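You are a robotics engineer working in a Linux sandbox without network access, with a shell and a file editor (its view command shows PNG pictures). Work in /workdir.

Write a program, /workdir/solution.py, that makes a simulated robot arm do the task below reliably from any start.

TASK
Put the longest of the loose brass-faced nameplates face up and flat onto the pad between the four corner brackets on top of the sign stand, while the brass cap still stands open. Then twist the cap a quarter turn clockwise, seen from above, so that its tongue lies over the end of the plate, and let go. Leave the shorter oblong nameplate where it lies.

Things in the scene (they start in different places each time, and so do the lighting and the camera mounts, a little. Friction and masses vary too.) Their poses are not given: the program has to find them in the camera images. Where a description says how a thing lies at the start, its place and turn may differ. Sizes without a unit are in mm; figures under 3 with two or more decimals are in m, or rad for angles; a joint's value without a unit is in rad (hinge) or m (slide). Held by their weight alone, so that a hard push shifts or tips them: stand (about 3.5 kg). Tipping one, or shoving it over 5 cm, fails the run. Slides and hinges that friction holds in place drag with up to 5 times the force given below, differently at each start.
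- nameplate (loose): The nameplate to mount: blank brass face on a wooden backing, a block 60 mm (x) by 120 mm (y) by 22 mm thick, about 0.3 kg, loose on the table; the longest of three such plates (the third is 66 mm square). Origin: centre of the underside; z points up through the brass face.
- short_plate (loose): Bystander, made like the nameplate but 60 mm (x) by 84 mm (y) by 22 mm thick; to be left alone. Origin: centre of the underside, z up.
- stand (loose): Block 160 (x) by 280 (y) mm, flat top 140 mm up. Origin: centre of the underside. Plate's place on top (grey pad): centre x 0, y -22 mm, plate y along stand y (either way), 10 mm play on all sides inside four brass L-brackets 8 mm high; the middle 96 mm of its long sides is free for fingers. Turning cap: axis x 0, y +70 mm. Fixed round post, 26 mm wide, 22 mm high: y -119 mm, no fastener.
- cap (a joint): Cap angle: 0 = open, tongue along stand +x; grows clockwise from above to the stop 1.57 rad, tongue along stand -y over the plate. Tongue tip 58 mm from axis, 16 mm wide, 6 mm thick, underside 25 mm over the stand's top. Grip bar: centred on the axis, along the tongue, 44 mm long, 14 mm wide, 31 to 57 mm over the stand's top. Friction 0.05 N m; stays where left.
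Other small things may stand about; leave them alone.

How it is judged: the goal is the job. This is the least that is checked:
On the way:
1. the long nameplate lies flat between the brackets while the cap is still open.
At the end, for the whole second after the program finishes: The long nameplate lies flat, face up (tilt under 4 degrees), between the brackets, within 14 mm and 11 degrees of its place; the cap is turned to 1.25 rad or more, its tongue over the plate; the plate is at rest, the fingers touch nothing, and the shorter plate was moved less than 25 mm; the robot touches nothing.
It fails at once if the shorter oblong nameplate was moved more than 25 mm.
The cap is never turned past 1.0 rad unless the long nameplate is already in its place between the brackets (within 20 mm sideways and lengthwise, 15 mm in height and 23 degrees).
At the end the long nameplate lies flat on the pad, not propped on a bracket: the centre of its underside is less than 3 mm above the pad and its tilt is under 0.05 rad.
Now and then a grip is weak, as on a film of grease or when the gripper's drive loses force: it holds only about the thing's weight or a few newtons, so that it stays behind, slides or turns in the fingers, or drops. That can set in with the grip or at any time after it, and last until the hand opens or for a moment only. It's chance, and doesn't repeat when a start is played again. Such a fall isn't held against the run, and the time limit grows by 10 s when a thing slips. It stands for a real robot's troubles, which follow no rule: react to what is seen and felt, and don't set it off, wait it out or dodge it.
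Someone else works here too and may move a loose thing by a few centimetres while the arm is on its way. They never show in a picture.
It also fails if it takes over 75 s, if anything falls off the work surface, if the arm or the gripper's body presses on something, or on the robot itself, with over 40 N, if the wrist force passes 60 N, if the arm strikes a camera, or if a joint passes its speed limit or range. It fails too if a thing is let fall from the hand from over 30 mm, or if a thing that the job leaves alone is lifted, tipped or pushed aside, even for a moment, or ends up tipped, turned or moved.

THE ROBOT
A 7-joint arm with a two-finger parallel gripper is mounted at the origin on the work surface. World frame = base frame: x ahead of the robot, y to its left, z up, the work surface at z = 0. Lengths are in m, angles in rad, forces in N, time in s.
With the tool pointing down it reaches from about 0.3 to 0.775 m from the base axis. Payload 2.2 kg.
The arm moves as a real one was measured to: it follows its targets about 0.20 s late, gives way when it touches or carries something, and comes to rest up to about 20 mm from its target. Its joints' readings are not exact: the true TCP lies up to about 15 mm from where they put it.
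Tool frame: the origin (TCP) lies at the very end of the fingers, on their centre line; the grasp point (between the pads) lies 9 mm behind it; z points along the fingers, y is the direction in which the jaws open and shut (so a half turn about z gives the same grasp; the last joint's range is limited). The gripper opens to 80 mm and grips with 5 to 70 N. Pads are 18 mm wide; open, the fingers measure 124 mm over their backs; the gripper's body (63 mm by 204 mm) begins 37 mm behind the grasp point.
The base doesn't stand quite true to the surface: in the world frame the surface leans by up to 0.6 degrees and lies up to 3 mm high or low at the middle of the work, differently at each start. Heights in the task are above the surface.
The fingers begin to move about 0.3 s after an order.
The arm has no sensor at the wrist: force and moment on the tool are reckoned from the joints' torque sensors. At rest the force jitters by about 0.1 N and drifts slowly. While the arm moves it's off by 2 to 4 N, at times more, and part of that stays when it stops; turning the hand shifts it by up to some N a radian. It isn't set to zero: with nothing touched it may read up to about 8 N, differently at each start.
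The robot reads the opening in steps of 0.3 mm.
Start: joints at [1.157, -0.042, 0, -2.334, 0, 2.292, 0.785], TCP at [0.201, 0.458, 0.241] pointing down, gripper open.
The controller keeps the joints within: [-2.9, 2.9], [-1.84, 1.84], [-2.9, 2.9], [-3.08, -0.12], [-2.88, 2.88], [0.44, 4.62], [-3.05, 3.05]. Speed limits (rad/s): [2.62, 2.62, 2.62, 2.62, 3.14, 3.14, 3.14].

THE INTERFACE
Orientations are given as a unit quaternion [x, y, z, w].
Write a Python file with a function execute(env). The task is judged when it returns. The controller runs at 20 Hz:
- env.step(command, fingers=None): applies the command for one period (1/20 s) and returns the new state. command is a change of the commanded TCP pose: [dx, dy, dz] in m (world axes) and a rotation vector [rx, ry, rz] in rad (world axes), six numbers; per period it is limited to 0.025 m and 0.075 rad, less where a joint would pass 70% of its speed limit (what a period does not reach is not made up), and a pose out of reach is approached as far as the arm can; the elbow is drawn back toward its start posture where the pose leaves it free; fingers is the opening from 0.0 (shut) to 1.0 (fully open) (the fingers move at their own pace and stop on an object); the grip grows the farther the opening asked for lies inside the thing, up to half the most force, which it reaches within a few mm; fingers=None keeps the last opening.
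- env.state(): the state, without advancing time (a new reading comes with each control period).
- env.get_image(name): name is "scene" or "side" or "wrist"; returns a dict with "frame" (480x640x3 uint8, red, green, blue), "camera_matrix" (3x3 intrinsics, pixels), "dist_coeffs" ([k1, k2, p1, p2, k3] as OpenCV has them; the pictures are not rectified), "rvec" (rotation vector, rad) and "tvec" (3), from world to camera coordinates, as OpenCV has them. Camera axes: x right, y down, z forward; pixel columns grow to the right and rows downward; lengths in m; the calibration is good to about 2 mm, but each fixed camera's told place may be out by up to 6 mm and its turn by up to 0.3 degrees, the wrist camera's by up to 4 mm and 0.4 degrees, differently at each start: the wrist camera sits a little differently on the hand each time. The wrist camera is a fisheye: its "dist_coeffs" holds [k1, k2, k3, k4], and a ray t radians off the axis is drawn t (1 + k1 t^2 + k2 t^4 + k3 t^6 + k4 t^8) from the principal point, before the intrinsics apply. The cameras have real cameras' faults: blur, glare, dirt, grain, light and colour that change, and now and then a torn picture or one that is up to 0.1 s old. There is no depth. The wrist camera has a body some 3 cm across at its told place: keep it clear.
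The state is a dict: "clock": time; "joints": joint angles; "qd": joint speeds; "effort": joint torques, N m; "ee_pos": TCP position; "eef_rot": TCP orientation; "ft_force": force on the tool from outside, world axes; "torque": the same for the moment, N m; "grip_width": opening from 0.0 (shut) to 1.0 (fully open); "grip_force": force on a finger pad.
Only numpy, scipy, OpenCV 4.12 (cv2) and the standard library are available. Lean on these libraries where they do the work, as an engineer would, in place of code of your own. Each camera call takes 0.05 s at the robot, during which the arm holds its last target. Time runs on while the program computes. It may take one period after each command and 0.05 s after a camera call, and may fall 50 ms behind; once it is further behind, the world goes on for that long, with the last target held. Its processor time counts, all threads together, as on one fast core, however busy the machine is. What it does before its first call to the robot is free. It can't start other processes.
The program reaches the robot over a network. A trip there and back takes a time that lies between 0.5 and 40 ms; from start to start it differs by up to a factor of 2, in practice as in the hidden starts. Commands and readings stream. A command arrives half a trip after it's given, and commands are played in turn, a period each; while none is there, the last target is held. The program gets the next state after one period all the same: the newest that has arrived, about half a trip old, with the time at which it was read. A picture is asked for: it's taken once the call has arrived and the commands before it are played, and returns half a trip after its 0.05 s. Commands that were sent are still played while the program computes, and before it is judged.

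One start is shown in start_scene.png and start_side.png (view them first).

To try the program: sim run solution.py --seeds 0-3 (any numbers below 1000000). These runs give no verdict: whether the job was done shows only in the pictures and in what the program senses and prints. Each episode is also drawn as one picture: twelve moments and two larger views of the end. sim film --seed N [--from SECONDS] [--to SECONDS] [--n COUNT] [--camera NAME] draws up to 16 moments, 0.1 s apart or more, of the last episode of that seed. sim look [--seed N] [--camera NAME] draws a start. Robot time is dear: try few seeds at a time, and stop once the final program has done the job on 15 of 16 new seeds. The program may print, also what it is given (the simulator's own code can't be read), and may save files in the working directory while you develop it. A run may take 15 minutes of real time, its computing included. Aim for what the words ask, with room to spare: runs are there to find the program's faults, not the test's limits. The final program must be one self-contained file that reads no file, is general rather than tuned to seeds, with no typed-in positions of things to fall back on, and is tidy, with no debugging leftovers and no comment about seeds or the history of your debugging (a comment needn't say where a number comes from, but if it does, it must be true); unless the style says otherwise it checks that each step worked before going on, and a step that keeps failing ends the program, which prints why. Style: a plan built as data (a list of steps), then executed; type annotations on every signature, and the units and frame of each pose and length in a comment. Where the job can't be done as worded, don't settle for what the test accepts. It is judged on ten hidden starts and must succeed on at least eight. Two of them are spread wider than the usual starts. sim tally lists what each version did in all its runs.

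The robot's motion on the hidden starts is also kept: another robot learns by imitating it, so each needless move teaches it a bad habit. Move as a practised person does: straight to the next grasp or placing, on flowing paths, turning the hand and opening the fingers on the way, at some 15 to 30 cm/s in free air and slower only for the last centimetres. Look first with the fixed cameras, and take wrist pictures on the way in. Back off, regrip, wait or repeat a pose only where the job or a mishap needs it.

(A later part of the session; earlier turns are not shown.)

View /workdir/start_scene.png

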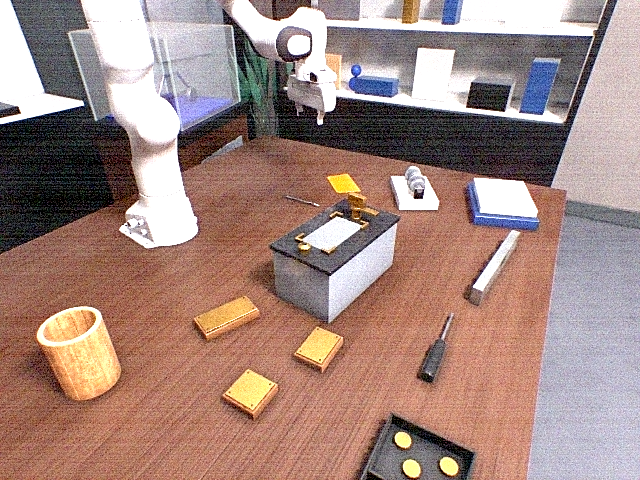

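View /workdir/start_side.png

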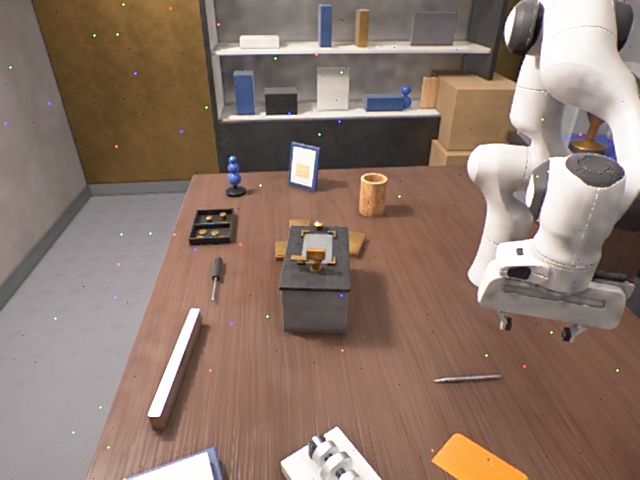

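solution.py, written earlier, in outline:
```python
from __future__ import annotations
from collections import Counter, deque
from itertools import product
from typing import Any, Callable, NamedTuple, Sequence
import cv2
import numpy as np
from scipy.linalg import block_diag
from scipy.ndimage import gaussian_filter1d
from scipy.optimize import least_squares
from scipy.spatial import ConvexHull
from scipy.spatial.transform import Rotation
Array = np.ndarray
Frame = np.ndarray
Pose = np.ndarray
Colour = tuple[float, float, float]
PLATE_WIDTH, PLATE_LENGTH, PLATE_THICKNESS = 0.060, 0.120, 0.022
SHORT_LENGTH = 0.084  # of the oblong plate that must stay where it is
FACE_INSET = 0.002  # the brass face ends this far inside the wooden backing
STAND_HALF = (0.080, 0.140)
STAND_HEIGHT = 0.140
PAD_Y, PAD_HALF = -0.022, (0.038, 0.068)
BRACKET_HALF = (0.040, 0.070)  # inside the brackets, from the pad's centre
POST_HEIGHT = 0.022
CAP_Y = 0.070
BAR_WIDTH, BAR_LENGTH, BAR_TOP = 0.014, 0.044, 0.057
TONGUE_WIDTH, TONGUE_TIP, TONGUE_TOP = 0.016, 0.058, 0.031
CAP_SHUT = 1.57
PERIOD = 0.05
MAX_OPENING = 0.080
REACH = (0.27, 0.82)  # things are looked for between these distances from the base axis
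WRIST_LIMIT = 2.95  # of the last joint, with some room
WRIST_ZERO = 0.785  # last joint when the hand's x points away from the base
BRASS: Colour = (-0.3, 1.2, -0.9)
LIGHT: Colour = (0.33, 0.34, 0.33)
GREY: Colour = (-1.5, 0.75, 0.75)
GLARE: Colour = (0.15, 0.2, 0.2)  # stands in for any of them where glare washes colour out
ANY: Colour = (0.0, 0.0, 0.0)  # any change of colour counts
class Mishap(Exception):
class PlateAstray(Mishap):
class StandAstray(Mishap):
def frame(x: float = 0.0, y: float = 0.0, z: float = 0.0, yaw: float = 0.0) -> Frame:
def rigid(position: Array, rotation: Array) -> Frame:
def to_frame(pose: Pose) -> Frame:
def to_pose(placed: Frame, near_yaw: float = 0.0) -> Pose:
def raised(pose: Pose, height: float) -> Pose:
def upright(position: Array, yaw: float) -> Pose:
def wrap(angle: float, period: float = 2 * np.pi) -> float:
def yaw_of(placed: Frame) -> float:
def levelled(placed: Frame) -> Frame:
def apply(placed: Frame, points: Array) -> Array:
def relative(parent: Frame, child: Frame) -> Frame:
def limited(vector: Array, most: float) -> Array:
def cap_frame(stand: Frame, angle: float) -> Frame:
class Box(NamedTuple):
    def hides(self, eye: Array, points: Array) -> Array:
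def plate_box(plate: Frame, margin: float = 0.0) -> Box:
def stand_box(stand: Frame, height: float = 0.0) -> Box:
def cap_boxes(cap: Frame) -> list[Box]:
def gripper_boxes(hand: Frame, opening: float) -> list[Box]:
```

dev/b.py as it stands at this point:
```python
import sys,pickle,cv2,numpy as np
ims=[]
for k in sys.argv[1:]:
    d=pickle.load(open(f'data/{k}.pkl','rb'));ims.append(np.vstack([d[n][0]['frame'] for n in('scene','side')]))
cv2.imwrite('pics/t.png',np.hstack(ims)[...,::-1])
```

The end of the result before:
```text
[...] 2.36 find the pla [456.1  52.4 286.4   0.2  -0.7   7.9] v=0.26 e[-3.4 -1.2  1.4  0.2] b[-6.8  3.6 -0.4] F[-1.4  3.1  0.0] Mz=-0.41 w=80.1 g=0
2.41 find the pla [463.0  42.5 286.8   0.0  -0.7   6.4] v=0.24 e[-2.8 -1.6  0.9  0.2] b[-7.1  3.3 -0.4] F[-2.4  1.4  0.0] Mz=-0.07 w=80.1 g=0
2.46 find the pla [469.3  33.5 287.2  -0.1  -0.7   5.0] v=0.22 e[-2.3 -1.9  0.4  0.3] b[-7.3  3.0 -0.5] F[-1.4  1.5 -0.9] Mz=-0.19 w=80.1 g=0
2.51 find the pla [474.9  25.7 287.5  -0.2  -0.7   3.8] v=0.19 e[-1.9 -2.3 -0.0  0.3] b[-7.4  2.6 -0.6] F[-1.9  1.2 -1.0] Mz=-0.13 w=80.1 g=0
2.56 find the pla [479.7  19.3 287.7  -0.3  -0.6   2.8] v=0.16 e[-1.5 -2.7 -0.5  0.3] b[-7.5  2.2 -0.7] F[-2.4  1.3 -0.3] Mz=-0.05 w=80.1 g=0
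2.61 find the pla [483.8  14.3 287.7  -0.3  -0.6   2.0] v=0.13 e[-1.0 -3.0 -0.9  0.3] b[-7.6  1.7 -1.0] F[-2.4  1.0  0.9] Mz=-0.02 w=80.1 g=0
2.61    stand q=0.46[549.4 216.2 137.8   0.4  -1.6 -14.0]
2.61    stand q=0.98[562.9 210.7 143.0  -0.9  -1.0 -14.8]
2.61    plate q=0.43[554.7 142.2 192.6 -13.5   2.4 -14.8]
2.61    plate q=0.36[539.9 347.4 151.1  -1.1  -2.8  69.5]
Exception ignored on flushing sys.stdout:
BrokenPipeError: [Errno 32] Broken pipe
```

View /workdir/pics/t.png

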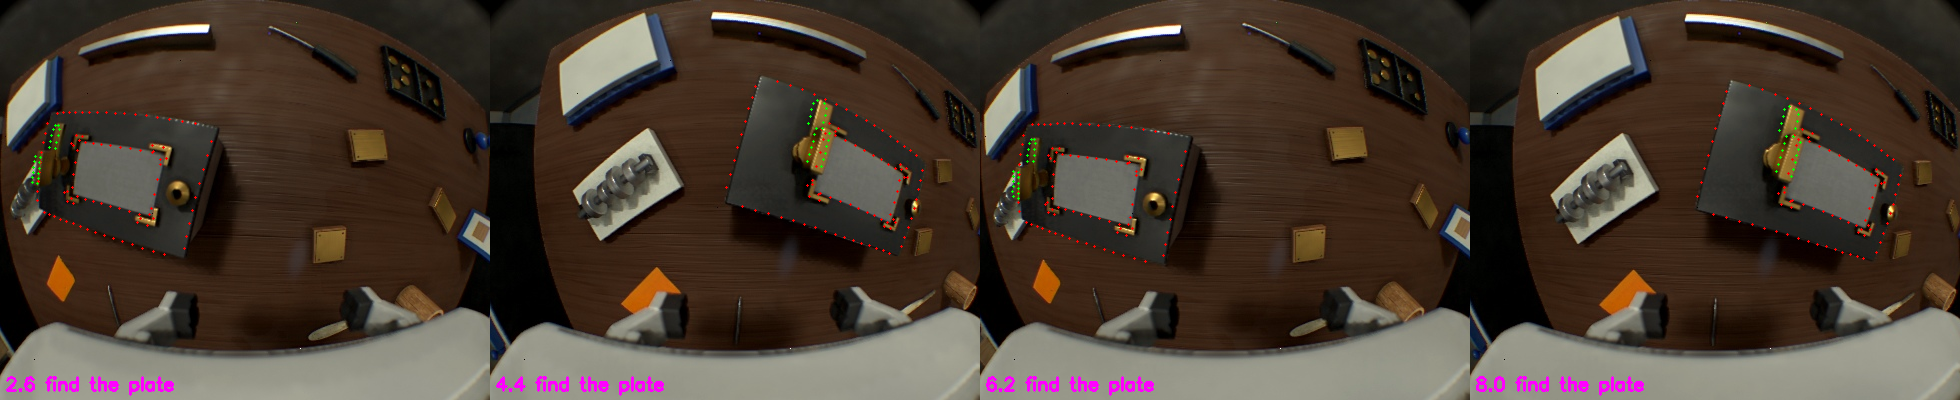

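```bash
cd /workdir && python3 - <<'E'
import sys,pickle;sys.path.insert(0,'.')
from solution import *
log,ims,ev=pickle.load(open('data/run_4499408.pkl','rb'))
o=[]
for m in ims[1:3]:
    fr=cv2.imdecode(m[1]['frame'],1);v=View(dict(m[1],frame=fr),False);print(v.camera[:3,3])
    for x in np.arange(.3,.81,.1):
        for y in np.arange(-.7,.61,.1):
            p=np.array([[x,y,.022]]);q=v.pixels(p)
            if v.shows(p,q)[0]: cv2.putText(fr,f'{x*10:.0f},{y*10:.0f}',tuple(q[0].astype(int)),0,.3,(0,255,0))
    o.append(fr)
cv2.imwrite('pics/t.png',cv2.resize(np.hstack(o)[...,::-1],None,fx=1.5,fy=1.5))
E
```

View /workdir/pics/t.png

```text
[ 0.84003634 -0.68215145  0.61010595]
[0.60238074 0.95440192 0.71327275]
```

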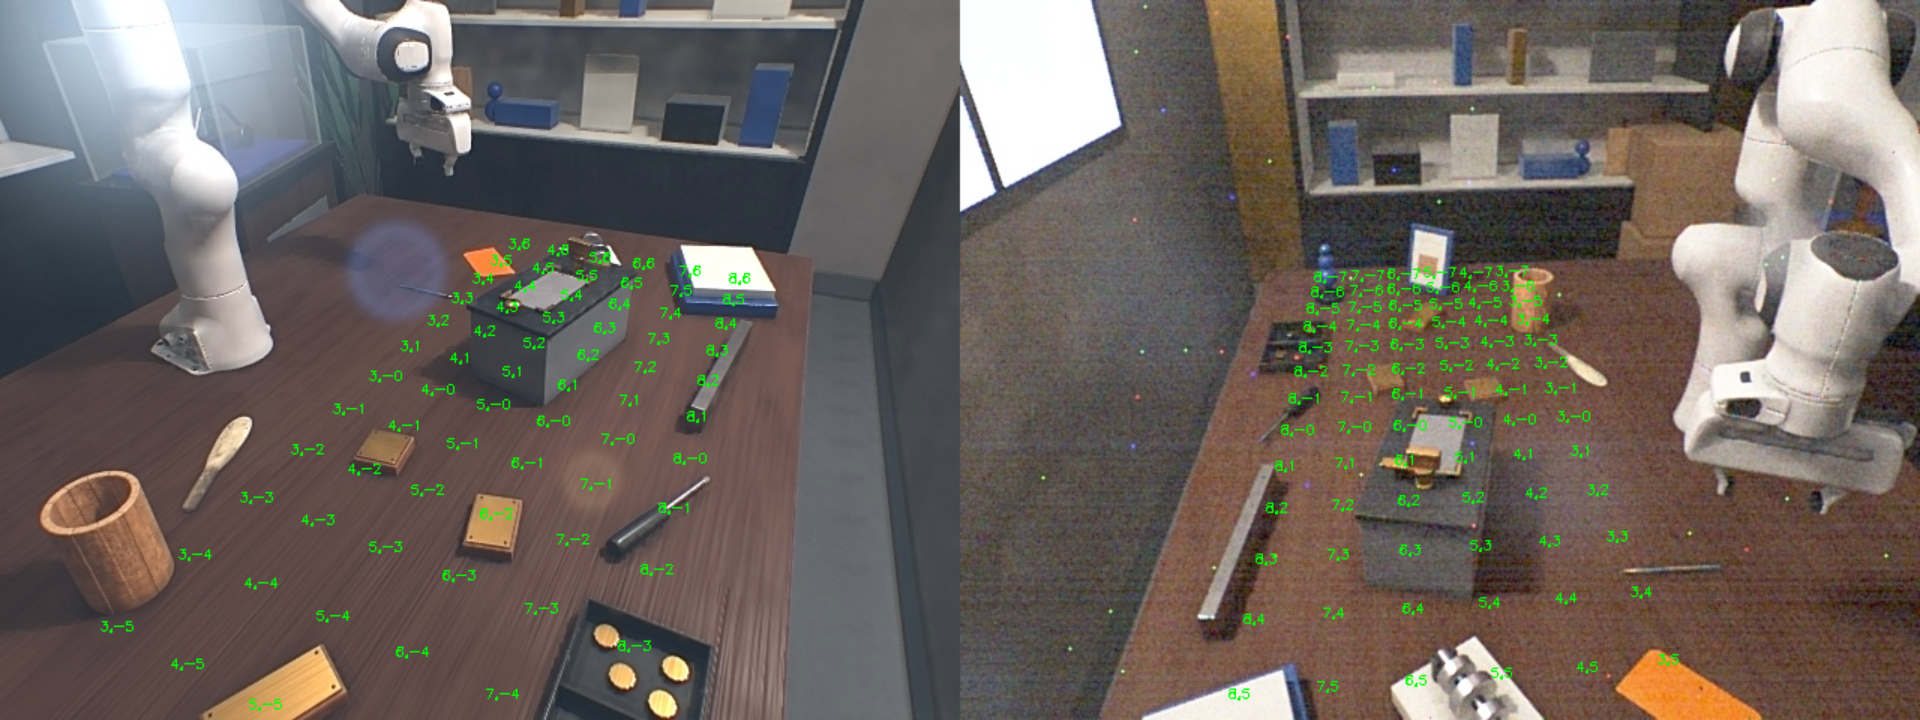

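```bash
cd /workdir && python3 - <<'E'
import sys,pickle;sys.path.insert(0,'.')
from solution import *
np.set_printoptions(precision=3,suppress=True)
log,ims,ev=pickle.load(open('data/run_4499408.pkl','rb'))
m=ims[1];v=View(dict(m[1],frame=cv2.imdecode(m[1]['frame'],1)),False)
for g in search(v,PLATE,frame(.45),.6,np.arange(0,np.pi,np.pi/20),25):
    s=appraise(v,PLATE,g,LEVEL);print(to_pose(g)[[0,1,5]],round(s.quality,2),to_pose(s.placed)[[0,1,5]],in_sight(v,PLATE.outline,s.placed))
E
python3 dev/show.py 3969443 9 17 1000; cp pics/t.png pics/t23.png;python3 dev/show.py 4425222 6.5 17 1000
```

View /workdir/pics/t23.png

View /workdir/pics/t.png

```text
[ 0.807 -0.31   1.571] 0.08 [ 0.805 -0.309  1.468] 1.0
[0.749 0.616 0.314] 0.21 [0.747 0.617 0.298] 1.0
[ 0.104 -0.392  0.785] 0.05 [ 0.103 -0.389  0.751] 1.0
[ 0.615 -0.189  0.314] 0.13 [ 0.611 -0.178  0.24 ] 1.0
[-0.178  0.196  0.785] 0.09 [-0.183  0.197  0.848] 1.0
[ 0.192 -0.212  0.   ] 0.05 [ 0.195 -0.218  0.058] 1.0
[ 0.621 -0.211  0.157] 0.14 [ 0.619 -0.213  0.209] 1.0
[0.033 0.022 0.628] 0.15 [0.037 0.018 0.761] 1.0
[ 0.83  -0.308  1.414] 0.09 [ 0.83 -0.31  1.43] 0.8888888888888888
[ 0.052 -0.006  0.314] 0.11 [ 0.051 -0.007  0.197] 1.0
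[-0.162  0.179  0.785] 0.09 [-0.182  0.197  0.844] 1.0
[ 0.516 -0.482  2.67 ] 0.82 [ 0.516 -0.484  2.625] 0.6111111111111112
[ 0.129 -0.396  1.885] 0.04 [ 0.129 -0.398  1.841] 1.0
[0.853 0.611 0.157] 0.14 [0.855 0.611 0.312] 1.0
[ 0.196 -0.235  0.   ] 0.05 [ 0.195 -0.218  0.082] 1.0
[ 0.22 -0.4   1.1 ] 0.05 [ 0.218 -0.394  1.126] 1.0
[ 0.096 -0.363  2.67 ] 0.05 [ 0.095 -0.364  2.798] 1.0
[ 0.046 -0.026  2.67 ] 0.08 [ 0.045 -0.026  2.553] 1.0
[0.536 0.616 0.314] 0.04 [0.526 0.636 0.539] 1.0
[ 0.262 -0.421  1.1  ] 0.08 [ 0.261 -0.418  1.036] 1.0
[0.456 0.383 2.042] 0.05 [0.456 0.374 2.154] 1.0
[-0.104  0.135  1.1  ] 0.13 [-0.107  0.136  0.956] 1.0
[0.725 0.613 0.628] 0.21 [0.747 0.617 0.301] 1.0
[0.767 0.64  1.728] 0.21 [0.779 0.614 1.859] 1.0
[0.436 0.371 1.571] 0.02 [0.445 0.36  1.666] 1.0
9.22 release the plate
9.62 reach for the cap
10.47    stand q=0.85[442.3 232.0 148.1   0.5  -1.6 -13.6]
10.47    cap 0.1267105901374859
10.47    plate q=0.81[440.0 212.4 148.9  -0.2   0.2 165.9]
10.86    stand q=0.83[444.1 233.5 144.8   0.7  -3.1 -13.9]
10.86    cap 0.12781212565711542
10.86    plate q=0.96[440.9 214.2 150.2   1.8  -1.3 166.1]
11.23    stand q=0.92[444.1 234.0 147.2   0.0  -1.6 -14.4]
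11.23    cap 0.12248464361410266
11.23    plate q=0.75[439.4 214.9 152.4   0.5  -0.2 166.0]
11.23    plate q=0.75[439.4 214.8 152.4   0.5  -0.2 165.9]
11.62    stand q=0.92[443.7 234.5 148.2  -0.6  -3.4 -14.5]
11.62    cap 0.17393953000359227
11.62    plate q=0.63[441.0 214.1 146.9  -0.1  -1.5 166.4]
11.62    plate q=0.30[ 404.8  205.1  131.9   -0.2   -2.1 -177.2]
12.35 turn the cap
14.65 let go and check
15.90    stand q=0.85[443.5 230.7 145.4  -0.7   0.2 -14.7]
15.90    cap 1.6201257583519328
15.90    plate q=0.68[440.8 215.9 152.5  -0.2  -0.3 165.0]
15.90    plate q=0.75[447.9 241.5 157.2  -0.1  -0.1 156.2]
15.90    stand q=0.84[443.7 230.8 143.6   0.1  -0.4 -14.5]
15.90    cap 1.6145170708611898
15.90    plate q=0.58[445.7 238.9 157.1  -0.0   0.0 164.8]
15.90    plate q=0.63[442.8 247.6 162.5   0.3  -0.3 178.1]
6.86    plate q=0.81[538.0  71.5 208.4   4.2  -0.7 171.5]
6.86    stand q=0.93[583.8 194.3 144.0   0.2  -2.2  -0.6]
7.26    plate q=0.81[572.3 161.9 196.1   3.9   0.1 177.9]
7.26    stand q=0.86[582.2 192.3 144.2   1.2  -1.5   0.1]
8.46 release the plate
8.86 reach for the cap
9.71    stand q=0.86[581.8 192.6 145.2   1.0  -1.7  -0.3]
9.71    cap 0.014801574984079358
9.71    plate q=0.43[ 584.8  182.6  158.4   18.8    8.1 -175.5]
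9.71    plate q=0.96[589.4 174.2 148.1   7.2  -1.7 179.6]
10.10    stand q=0.83[583.2 192.5 145.5   1.1  -2.2  -0.5]
10.10    cap -0.007503277064659012
10.10    plate q=0.96[592.2 172.1 150.1   2.3  -1.0 179.4]
10.49    stand q=0.94[584.8 193.6 145.7   0.4  -2.6  -0.1]
10.49    cap 0.06819589933790313
10.49    plate q=0.91[594.6 171.6 150.8   1.6  -0.1 178.9]
10.88    stand q=0.94[585.8 193.8 144.9  -0.2  -2.0  -0.0]
10.88    cap 0.13209540489424304
10.88    plate q=0.97[596.5 171.8 150.9   2.7  -0.1 178.5]
10.88 find the plate
11.73    stand q=0.94[585.9 192.4 146.6   0.4  -2.5  -0.3]
11.73    plate q=0.97[592.7 165.5 143.0  -0.8  -3.5  -0.5]
11.73    rival q=0.44[591.7 162.1 141.6   1.1  -2.4  -1.0]
11.73    rival q=0.56[599.5 167.5 155.4  -4.7 -11.3   0.9]
11.73 reach for the cap
12.18    stand q=0.95[586.2 192.5 146.3   0.5  -2.0  -0.4]
12.18    cap 0.060465791974936796
12.18    plate q=0.97[592.7 165.6 143.0  -0.9  -3.7  -0.4]
12.18    rival q=0.44[592.3 164.4 142.6  -0.2  -3.2  -0.4]
12.18    rival q=0.43[595.8 166.3 148.9  -2.9  -7.2   0.2]
13.03 turn the cap
15.38 let go and check
16.62    stand q=0.93[587.0 187.8 146.0   0.0  -2.1  -0.7]
16.62    cap 1.491818866288272
16.62    plate q=0.95[599.1 167.8 153.2  -0.3 -16.2  -1.3]
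```

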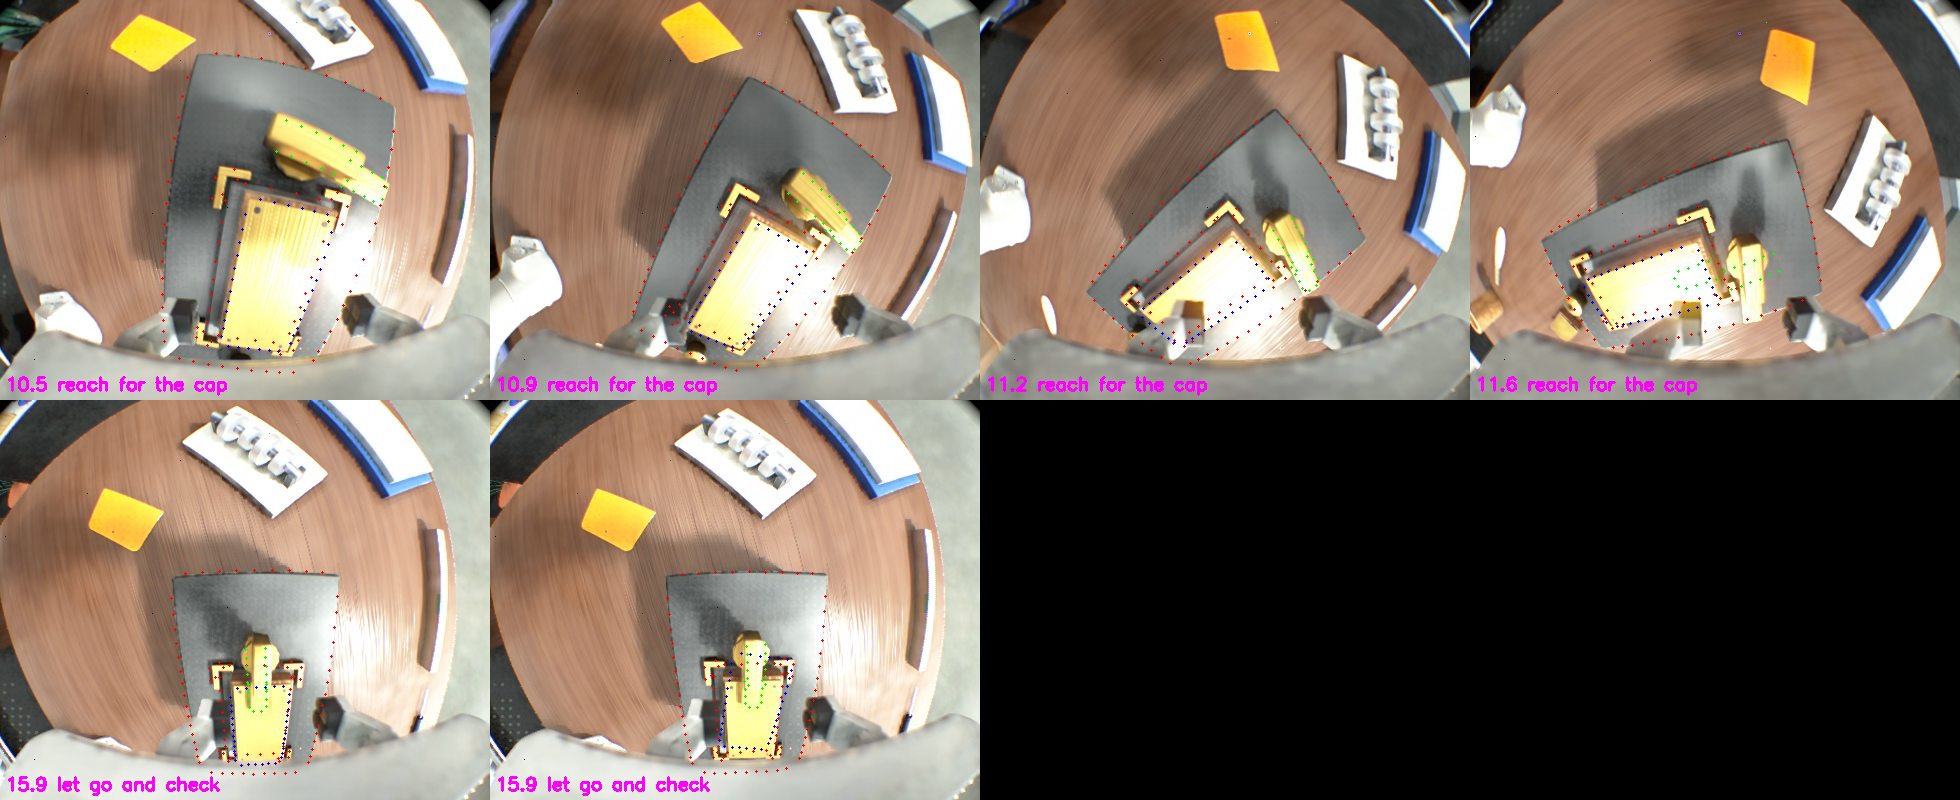

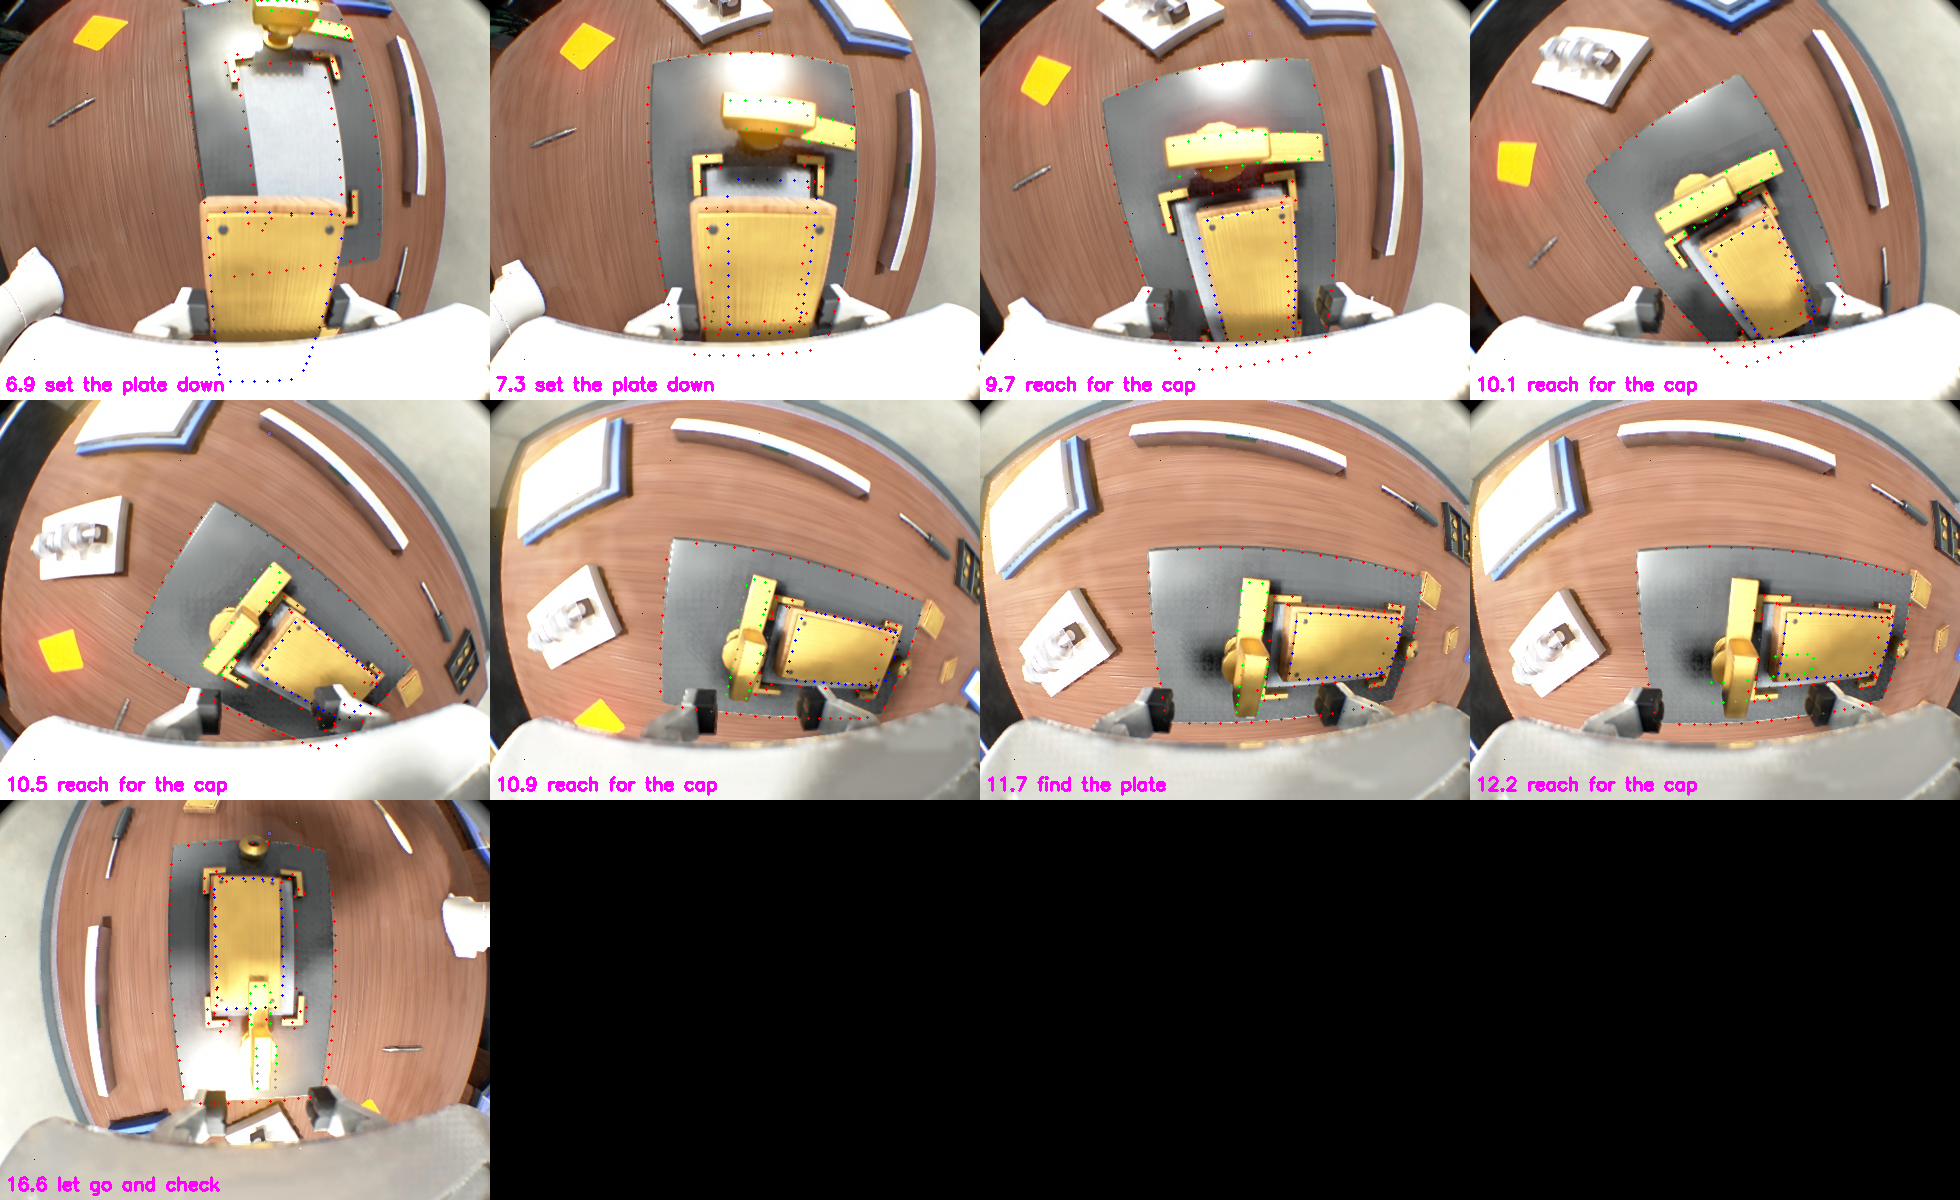

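```bash
cd /workdir && python3 dev/show.py 4425222 6.3 9.8 1 | cut -c1-190
```

View /workdir/pics/film_72_24.png

```text
6.32 set the plat [501.1 -48.5 187.9   0.7   0.5  71.6] v=0.22 e[-7.8  3.8  0.3 -0.1] b[ 6.1  0.2 -9.7] F[-1.7 -1.6 -1.5] Mz=-0.07 w=59.4 g=35
6.37 set the plat [503.0 -39.8 193.7   0.7   0.4  72.3] v=0.21 e[-9.2  2.1 -0.5 -0.1] b[ 4.6  0.3 -9.9] F[-1.3 -2.0 -1.1] Mz=-0.03 w=59.4 g=35
6.42 set the plat [505.4 -30.6 198.9   0.7   0.4  73.1] v=0.22 e[-10.2   0.9  -1.0  -0.2] b[  3.2   0.1 -10.1] F[-2.4 -2.9 -2.4] Mz=-0.13 w=59.4 g=35
6.47 set the plat [508.5 -20.7 203.4   0.8   0.3  73.9] v=0.23 e[-10.3   0.8  -0.4  -0.1] b[  1.8   0.2 -10.0] F[-0.5 -1.8 -0.9] Mz=0.07 w=59.4 g=35
6.47    plate q=0.81[500.8 -32.2 194.3  -0.4   0.6 163.0]
6.47    stand q=0.82[582.5 192.3 148.3  -0.3   0.2  -0.5]
6.61 set the plat [518.2  12.7 214.2   0.8   0.1  76.6] v=0.26 e[-10.2  -0.6   0.4  -0.1] b[ 0.6 -0.1 -9.7] F[-0.3 -2.2 -0.2] Mz=0.02 w=59.4 g=35
6.66 set the plat [521.7  25.8 217.1   0.9  -0.0  77.5] v=0.28 e[-10.4  -3.4   3.6  -0.0] b[-1.4 -1.0 -8.7] F[ 0.0  0.2 -0.9] Mz=-0.01 w=59.4 g=35
6.71 set the plat [524.4  36.7 218.8   0.9  -0.1  78.2] v=0.23 e[-10.2  -1.0   5.1  -0.0] b[-3.1 -0.9 -7.5] F[-1.1  0.6  0.0] Mz=-0.11 w=59.4 g=35
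6.76 set the plat [527.0  45.2 219.5   0.9  -0.1  78.9] v=0.18 e[-10.2   1.4   5.9  -0.1] b[-4.5 -0.1 -6.5] F[-1.6 -2.1 -1.0] Mz=-0.10 w=59.4 g=35
6.81 set the plat [530.3  53.7 219.7   0.8  -0.1  79.9] v=0.18 e[-11.0  -1.2   6.3  -0.0] b[-5.9  0.3 -5.6] F[-2.0 -3.7 -1.8] Mz=-0.04 w=59.4 g=35
6.86 set the plat [535.2  64.6 219.9   0.8  -0.1  81.0] v=0.24 e[-12.1  -3.5   6.4   0.0] b[-7.2  0.3 -4.9] F[-2.1 -4.3 -0.9] Mz=-0.09 w=59.4 g=35
6.86    plate q=0.81[538.0  71.5 208.4   4.2  -0.7 171.5]
6.86    stand q=0.93[583.8 194.3 144.0   0.2  -2.2  -0.6]
7.01 set the plat [554.7 109.6 219.2   0.8  -0.2  84.4] v=0.33 e[-12.1  -6.1   6.6   0.2] b[-8.3 -0.4 -4.1] F[-1.2 -0.4 -0.2] Mz=-0.22 w=59.4 g=35
7.06 set the plat [560.3 124.8 217.9   0.8  -0.2  85.3] v=0.33 e[-10.1  -9.5   5.5  -0.1] b[-10.1  -2.9  -3.2] F[ 0.4  0.9 -1.0] Mz=-0.04 w=59.4 g=35
7.11 set the plat [564.4 136.6 215.9   0.9  -0.1  86.0] v=0.25 e[-8.1 -4.4  4.2 -0.1] b[-11.3  -3.3  -2.7] F[ 0.6  1.1 -0.4] Mz=0.02 w=59.4 g=35
7.16 set the plat [567.4 145.0 213.5   0.8   0.0  86.5] v=0.19 e[-6.7 -0.3  2.2 -0.1] b[-11.9  -2.3  -2.8] F[-0.3 -2.2 -0.7] Mz=0.02 w=59.4 g=35
7.21 set the plat [570.5 152.5 210.8   0.8   0.1  87.2] v=0.17 e[-5.6  0.6  0.1 -0.1] b[-12.3  -1.4  -3.4] F[-0.4 -1.3 -0.3] Mz=0.01 w=59.4 g=35
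7.26 set the plat [573.7 160.0 207.4   0.8   0.1  87.8] v=0.18 e[-4.1  1.8 -0.9 -0.0] b[-12.2  -0.5  -4.0] F[-0.8 -1.4 -0.5] Mz=-0.13 w=59.4 g=35
7.26    plate q=0.81[572.3 161.9 196.1   3.9   0.1 177.9]
7.26    stand q=0.86[582.2 192.3 144.2   1.2  -1.5   0.1]
7.41 set the plat [578.9 175.2 192.2   0.5   0.9  89.0] v=0.15 e[-2.4  2.3 -1.4  0.1] b[-12.0   0.1  -4.4] F[-1.5 -0.4 -1.8] Mz=-0.22 w=59.4 g=35
7.46 set the plat [579.5 176.9 186.8   0.4   1.3  89.1] v=0.11 e[-1.1  1.0 -1.6 -0.2] b[-12.3  -0.1  -4.6] F[-1.3 -1.4 -1.9] Mz=-0.16 w=59.4 g=35
7.51 set the plat [580.1 177.3 182.4   0.3   1.5  89.2] v=0.09 e[-0.8  1.5 -2.5 -0.2] b[-12.5   0.0  -5.0] F[-0.9 -1.1 -1.7] Mz=-0.13 w=59.4 g=35
7.56 set the plat [580.8 177.2 178.8   0.3   1.7  89.2] v=0.07 e[-0.3  1.6 -3.5 -0.2] b[-12.5   0.3  -5.7] F[-0.6 -1.9 -0.5] Mz=-0.08 w=59.4 g=35
7.61 set the plat [581.7 177.1 175.0   0.3   1.6  89.2] v=0.08 e[ 0.2  1.6 -4.1 -0.3] b[-12.3   0.6  -6.4] F[-0.1 -1.9  0.2] Mz=-0.02 w=59.4 g=35
7.66 set the plat [582.3 176.8 170.5   0.2   1.6  89.2] v=0.09 e[ 0.9  1.8 -3.4 -0.3] b[-12.0   0.9  -6.8] F[-1.1 -1.6  0.1] Mz=-0.11 w=59.4 g=35
7.71 set the plat [582.9 176.4 165.8   0.2   1.7  89.2] v=0.09 e[ 1.4  2.0 -3.0 -0.4] b[-11.7   1.2  -7.0] F[-1.3 -2.3 -0.6] Mz=-0.17 w=59.4 g=35
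7.76 set the plat [583.3 176.0 161.2   0.2   1.7  89.1] v=0.09 e[ 1.6  2.1 -2.0 -0.6] b[-11.4   1.5  -7.0] F[-0.9 -0.3 -1.8] Mz=-0.14 w=59.4 g=35
7.81 set the plat [583.7 175.5 157.1   0.2   1.7  89.1] v=0.08 e[ 1.9  2.1 -0.3 -0.7] b[-11.1   1.8  -6.6] F[-3.9 -0.2  7.7] Mz=-0.26 w=59.4 g=35
7.86 set the plat [585.0 175.5 156.9   0.2   1.4  89.1] v=0.03 e[ 2.1  1.9  0.5 -0.8] b[-10.8   2.0  -6.2] F[-0.7 -0.5  2.3] Mz=-0.11 w=59.4 g=35
7.91 set the plat [585.4 175.4 156.7   0.2   1.4  89.1] v=0.01 e[ 3.3  2.1  3.6 -0.8] b[-10.8   2.0  -6.2] F[-2.1 -0.9  5.9] Mz=-0.04 w=59.4 g=35
7.96 set the plat [585.8 175.3 156.6   0.2   1.3  89.1] v=0.01 e[ 3.7  2.1  6.3 -0.9] b[-10.8   2.0  -6.2] F[-1.2 -1.1  4.6] Mz=-0.03 w=59.4 g=35
8.01 set the plat [586.2 175.2 156.6   0.2   1.2  89.1] v=0.01 e[ 4.1  2.0  8.7 -0.9] b[-10.8   2.0  -6.2] F[-1.4 -1.5  5.0] Mz=-0.06 w=59.4 g=35
8.06 set the plat [586.5 175.1 156.5   0.2   1.1  89.1] v=0.01 e[ 4.4  2.0 10.5 -0.9] b[-10.8   2.0  -6.2] F[-1.7 -1.5  6.3] Mz=-0.10 w=59.4 g=35
8.11 set the plat [586.7 175.0 156.5   0.2   1.1  89.1] v=0.00 e[ 4.6  2.0 12.0 -0.9] b[-10.8   2.0  -6.2] F[-1.6 -1.3  5.7] Mz=-0.07 w=59.4 g=35
8.16 set the plat [586.9 175.0 156.5   0.2   1.0  89.1] v=0.00 e[ 4.9  2.0 13.0 -0.9] b[-10.8   2.0  -6.2] F[-1.5 -1.1  5.7] Mz=-0.08 w=59.4 g=35
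8.21 set the plat [587.0 174.9 156.5   0.2   1.0  89.1] v=0.00 e[ 5.0  1.9 13.7 -0.9] b[-10.8   2.0  -6.2] F[-2.3 -1.3  6.6] Mz=-0.12 w=59.4 g=35
8.26 set the plat [587.2 174.9 156.4   0.3   1.0  89.1] v=0.00 e[ 5.1  1.9 14.1 -1.0] b[-10.8   2.0  -6.2] F[-2.6 -1.1  8.2] Mz=-0.12 w=59.4 g=35
8.31 set the plat [587.5 174.9 156.3   0.3   0.9  89.1] v=0.01 e[ 5.3  1.9 14.8 -1.0] b[-10.8   2.0  -6.2] F[-3.0 -1.2  8.9] Mz=-0.13 w=59.4 g=35
8.36 set the plat [587.9 174.8 156.3   0.3   0.8  89.1] v=0.01 e[ 5.6  1.8 15.8 -1.0] b[-10.8   2.0  -6.2] F[-2.8 -0.8 10.0] Mz=-0.14 w=59.4 g=35
8.41 set the plat [588.3 174.8 156.2   0.3   0.7  89.1] v=0.01 e[ 6.0  1.8 17.1 -1.0] b[-10.8   2.0  -6.2] F[-3.5 -0.8 10.6] Mz=-0.20 w=59.4 g=35
8.46 set the plat [588.7 174.7 156.1   0.3   0.6  89.1] v=0.01 e[ 6.4  1.7 18.8 -1.0] b[-10.8   2.0  -6.2] F[-3.3 -0.8 12.0] Mz=-0.13 w=59.4 g=35
8.46 release the plate
8.51 release the  [589.1 174.7 156.0   0.4   0.5  89.0] v=0.01 e[ 6.8  1.7 20.8 -1.0] b[-10.8   2.0  -6.2] F[-3.8 -0.5 12.5] Mz=-0.18 w=59.4 g=35
8.56 release the  [589.6 174.7 156.0   0.4   0.4  89.0] v=0.01 e[ 7.3  1.7 22.7 -1.0] b[-10.8   2.0  -6.2] F[-4.0 -1.6 13.1] Mz=-0.17 w=59.4 g=35
8.61 release the  [589.9 174.7 156.1   0.4   0.4  89.0] v=0.01 e[ 7.7  1.7 24.6 -1.0] b[-10.8   2.0  -6.2] F[-2.8 -1.6 10.0] Mz=-0.09 w=59.4 g=35
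8.66 release the  [590.0 174.7 156.2   0.4   0.3  89.1] v=0.00 e[ 8.1  1.7 26.3 -1.0] b[-10.8   2.0  -6.2] F[-1.8 -1.2  6.3] Mz=-0.08 w=59.4 g=35
8.71 release the  [590.0 174.7 156.2   0.4   0.3  89.1] v=0.00 e[ 8.1  1.7 23.3 -1.0] b[-10.8   2.0  -6.2] F[-1.5 -1.4  6.2] Mz=-0.08 w=59.4 g=35
8.76 release the  [590.0 174.7 156.2   0.4   0.3  89.1] v=0.00 e[ 8.1  1.7 19.7 -1.0] b[-10.8   2.0  -6.2] F[-1.4 -1.4  6.4] Mz=-0.04 w=59.4 g=35
8.81 release the  [590.0 174.7 156.2   0.4   0.3  89.1] v=0.00 e[ 8.1  1.7 15.7 -1.0] b[-10.8   2.0  -6.2] F[-1.3 -1.6  5.5] Mz=-0.02 w=59.6 g=13
8.86 release the  [589.9 174.5 155.8   0.3   0.4  89.1] v=0.01 e[ 8.1  1.7 11.2 -1.0] b[-10.8   2.0  -6.2] F[ 0.5 -1.9  2.0] Mz=0.06 w=62.1 g=0
8.86 reach for the cap
8.91 reach for th [589.9 174.1 155.2   0.3   0.4  89.1] v=0.02 e[ 8.1  1.5  8.7 -0.9] b[-10.8   2.0  -6.2] F[-0.2 -1.9  2.1] Mz=0.02 w=66.4 g=0
8.96 reach for th [589.8 173.6 154.5   0.3   0.5  89.2] v=0.02 e[ 8.0  1.1  8.1 -0.9] b[-8.4  2.3 -3.8] F[-0.5 -1.4  2.9] Mz=-0.07 w=70.8 g=0
9.01 reach for th [589.8 173.2 153.9   0.2   0.5  89.2] v=0.02 e[ 7.9  0.6  7.4 -0.9] b[-6.8  2.4 -2.3] F[ 0.0 -1.1  2.9] Mz=0.03 w=75.8 g=0
9.06 reach for th [589.7 172.8 153.5   0.2   0.5  89.2] v=0.01 e[ 7.9  0.1  6.7 -0.9] b[-5.6  2.3 -1.5] F[-0.4 -1.0  2.5] Mz=-0.04 w=78.6 g=0
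9.11 reach for th [589.6 172.6 153.1   0.2   0.6  89.3] v=0.01 e[ 7.9 -0.2  6.2 -0.9] b[-4.8  2.2 -1.0] F[-0.5 -1.1  3.1] Mz=-0.09 w=79.6 g=0
9.16 reach for th [589.3 172.6 152.8   0.2   0.6  89.4] v=0.01 e[ 7.7 -0.4  5.5 -0.8] b[-4.0  2.1 -0.7] F[-0.2 -1.1  2.7] Mz=-0.02 w=79.8 g=0
9.21 reach for th [588.9 172.8 152.6   0.2   0.7  89.5] v=0.01 e[ 7.4 -0.4  4.4 -0.6] b[-3.3  2.0 -0.6] F[-0.4 -1.4  2.5] Mz=-0.01 w=79.8 g=0
9.26 reach for th [588.8 173.2 152.6   0.2   0.6  89.6] v=0.01 e[ 7.1 -0.2  2.8 -0.5] b[-2.6  2.0 -0.7] F[-0.4 -1.0  2.1] Mz=-0.02 w=80.1 g=0
9.31 reach for th [588.8 173.7 153.2   0.2   0.6  89.7] v=0.02 e[ 7.0  0.1  0.6 -0.4] b[-1.7  2.1 -1.1] F[-0.5 -0.8  1.2] Mz=-0.06 w=80.1 g=0
9.36 reach for th [589.0 174.3 154.7   0.2   0.5  89.7] v=0.03 e[ 7.0  0.5 -2.2 -0.3] b[-0.7  2.3 -1.9] F[-1.1 -1.2  1.0] Mz=-0.16 w=80.1 g=0
9.41 reach for th [588.9 174.6 157.6   0.2   0.4  89.6] v=0.06 e[ 7.2  0.8 -4.9 -0.1] b[ 0.3  2.5 -3.1] F[-0.6 -2.0  1.5] Mz=-0.04 w=80.1 g=0
9.46 reach for th [588.4 174.8 162.2   0.1   0.4  89.0] v=0.09 e[ 7.1  0.4 -7.3  0.2] b[ 1.3  2.5 -4.6] F[-1.0 -1.2  0.8] Mz=-0.13 w=80.1 g=0
9.51 reach for th [587.9 175.3 168.0   0.0   0.3  88.3] v=0.12 e[ 6.6 -0.3 -9.6  0.5] b[ 2.0  2.3 -6.3] F[-0.5 -2.5  0.8] Mz=-0.03 w=80.1 g=0
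9.56 reach for th [587.2 176.1 174.6  -0.1   0.2  87.2] v=0.13 e[ 6.1 -0.9 -9.7  0.7] b[ 2.6  2.0 -7.7] F[ 0.0 -1.8  0.6] Mz=0.00 w=80.1 g=0
9.61 reach for th [586.2 177.2 181.4  -0.1   0.1  85.5] v=0.14 e[ 5.4 -1.8 -9.1  0.9] b[ 3.1  1.5 -8.6] F[-0.7 -2.0  1.0] Mz=-0.05 w=80.1 g=0
9.66 reach for th [585.1 178.8 188.2  -0.2   0.1  83.5] v=0.14 e[ 4.5 -2.5 -7.7  1.0] b[ 3.5  1.0 -9.1] F[-0.1 -1.4  2.4] Mz=0.04 w=80.1 g=0
9.71 reach for th [583.9 181.0 194.6  -0.3  -0.0  81.0] v=0.14 e[ 3.4 -3.0 -5.1  0.9] b[ 3.7  0.5 -9.0] F[-1.8 -1.9  1.2] Mz=-0.16 w=80.1 g=0
9.71    stand q=0.86[581.8 192.6 145.2   1.0  -1.7  -0.3]
9.71    cap 0.014801574984079358
9.71    plate q=0.43[ 584.8  182.6  158.4   18.8    8.1 -175.5]
9.71    plate q=0.96[589.4 174.2 148.1   7.2  -1.7 179.6]
```

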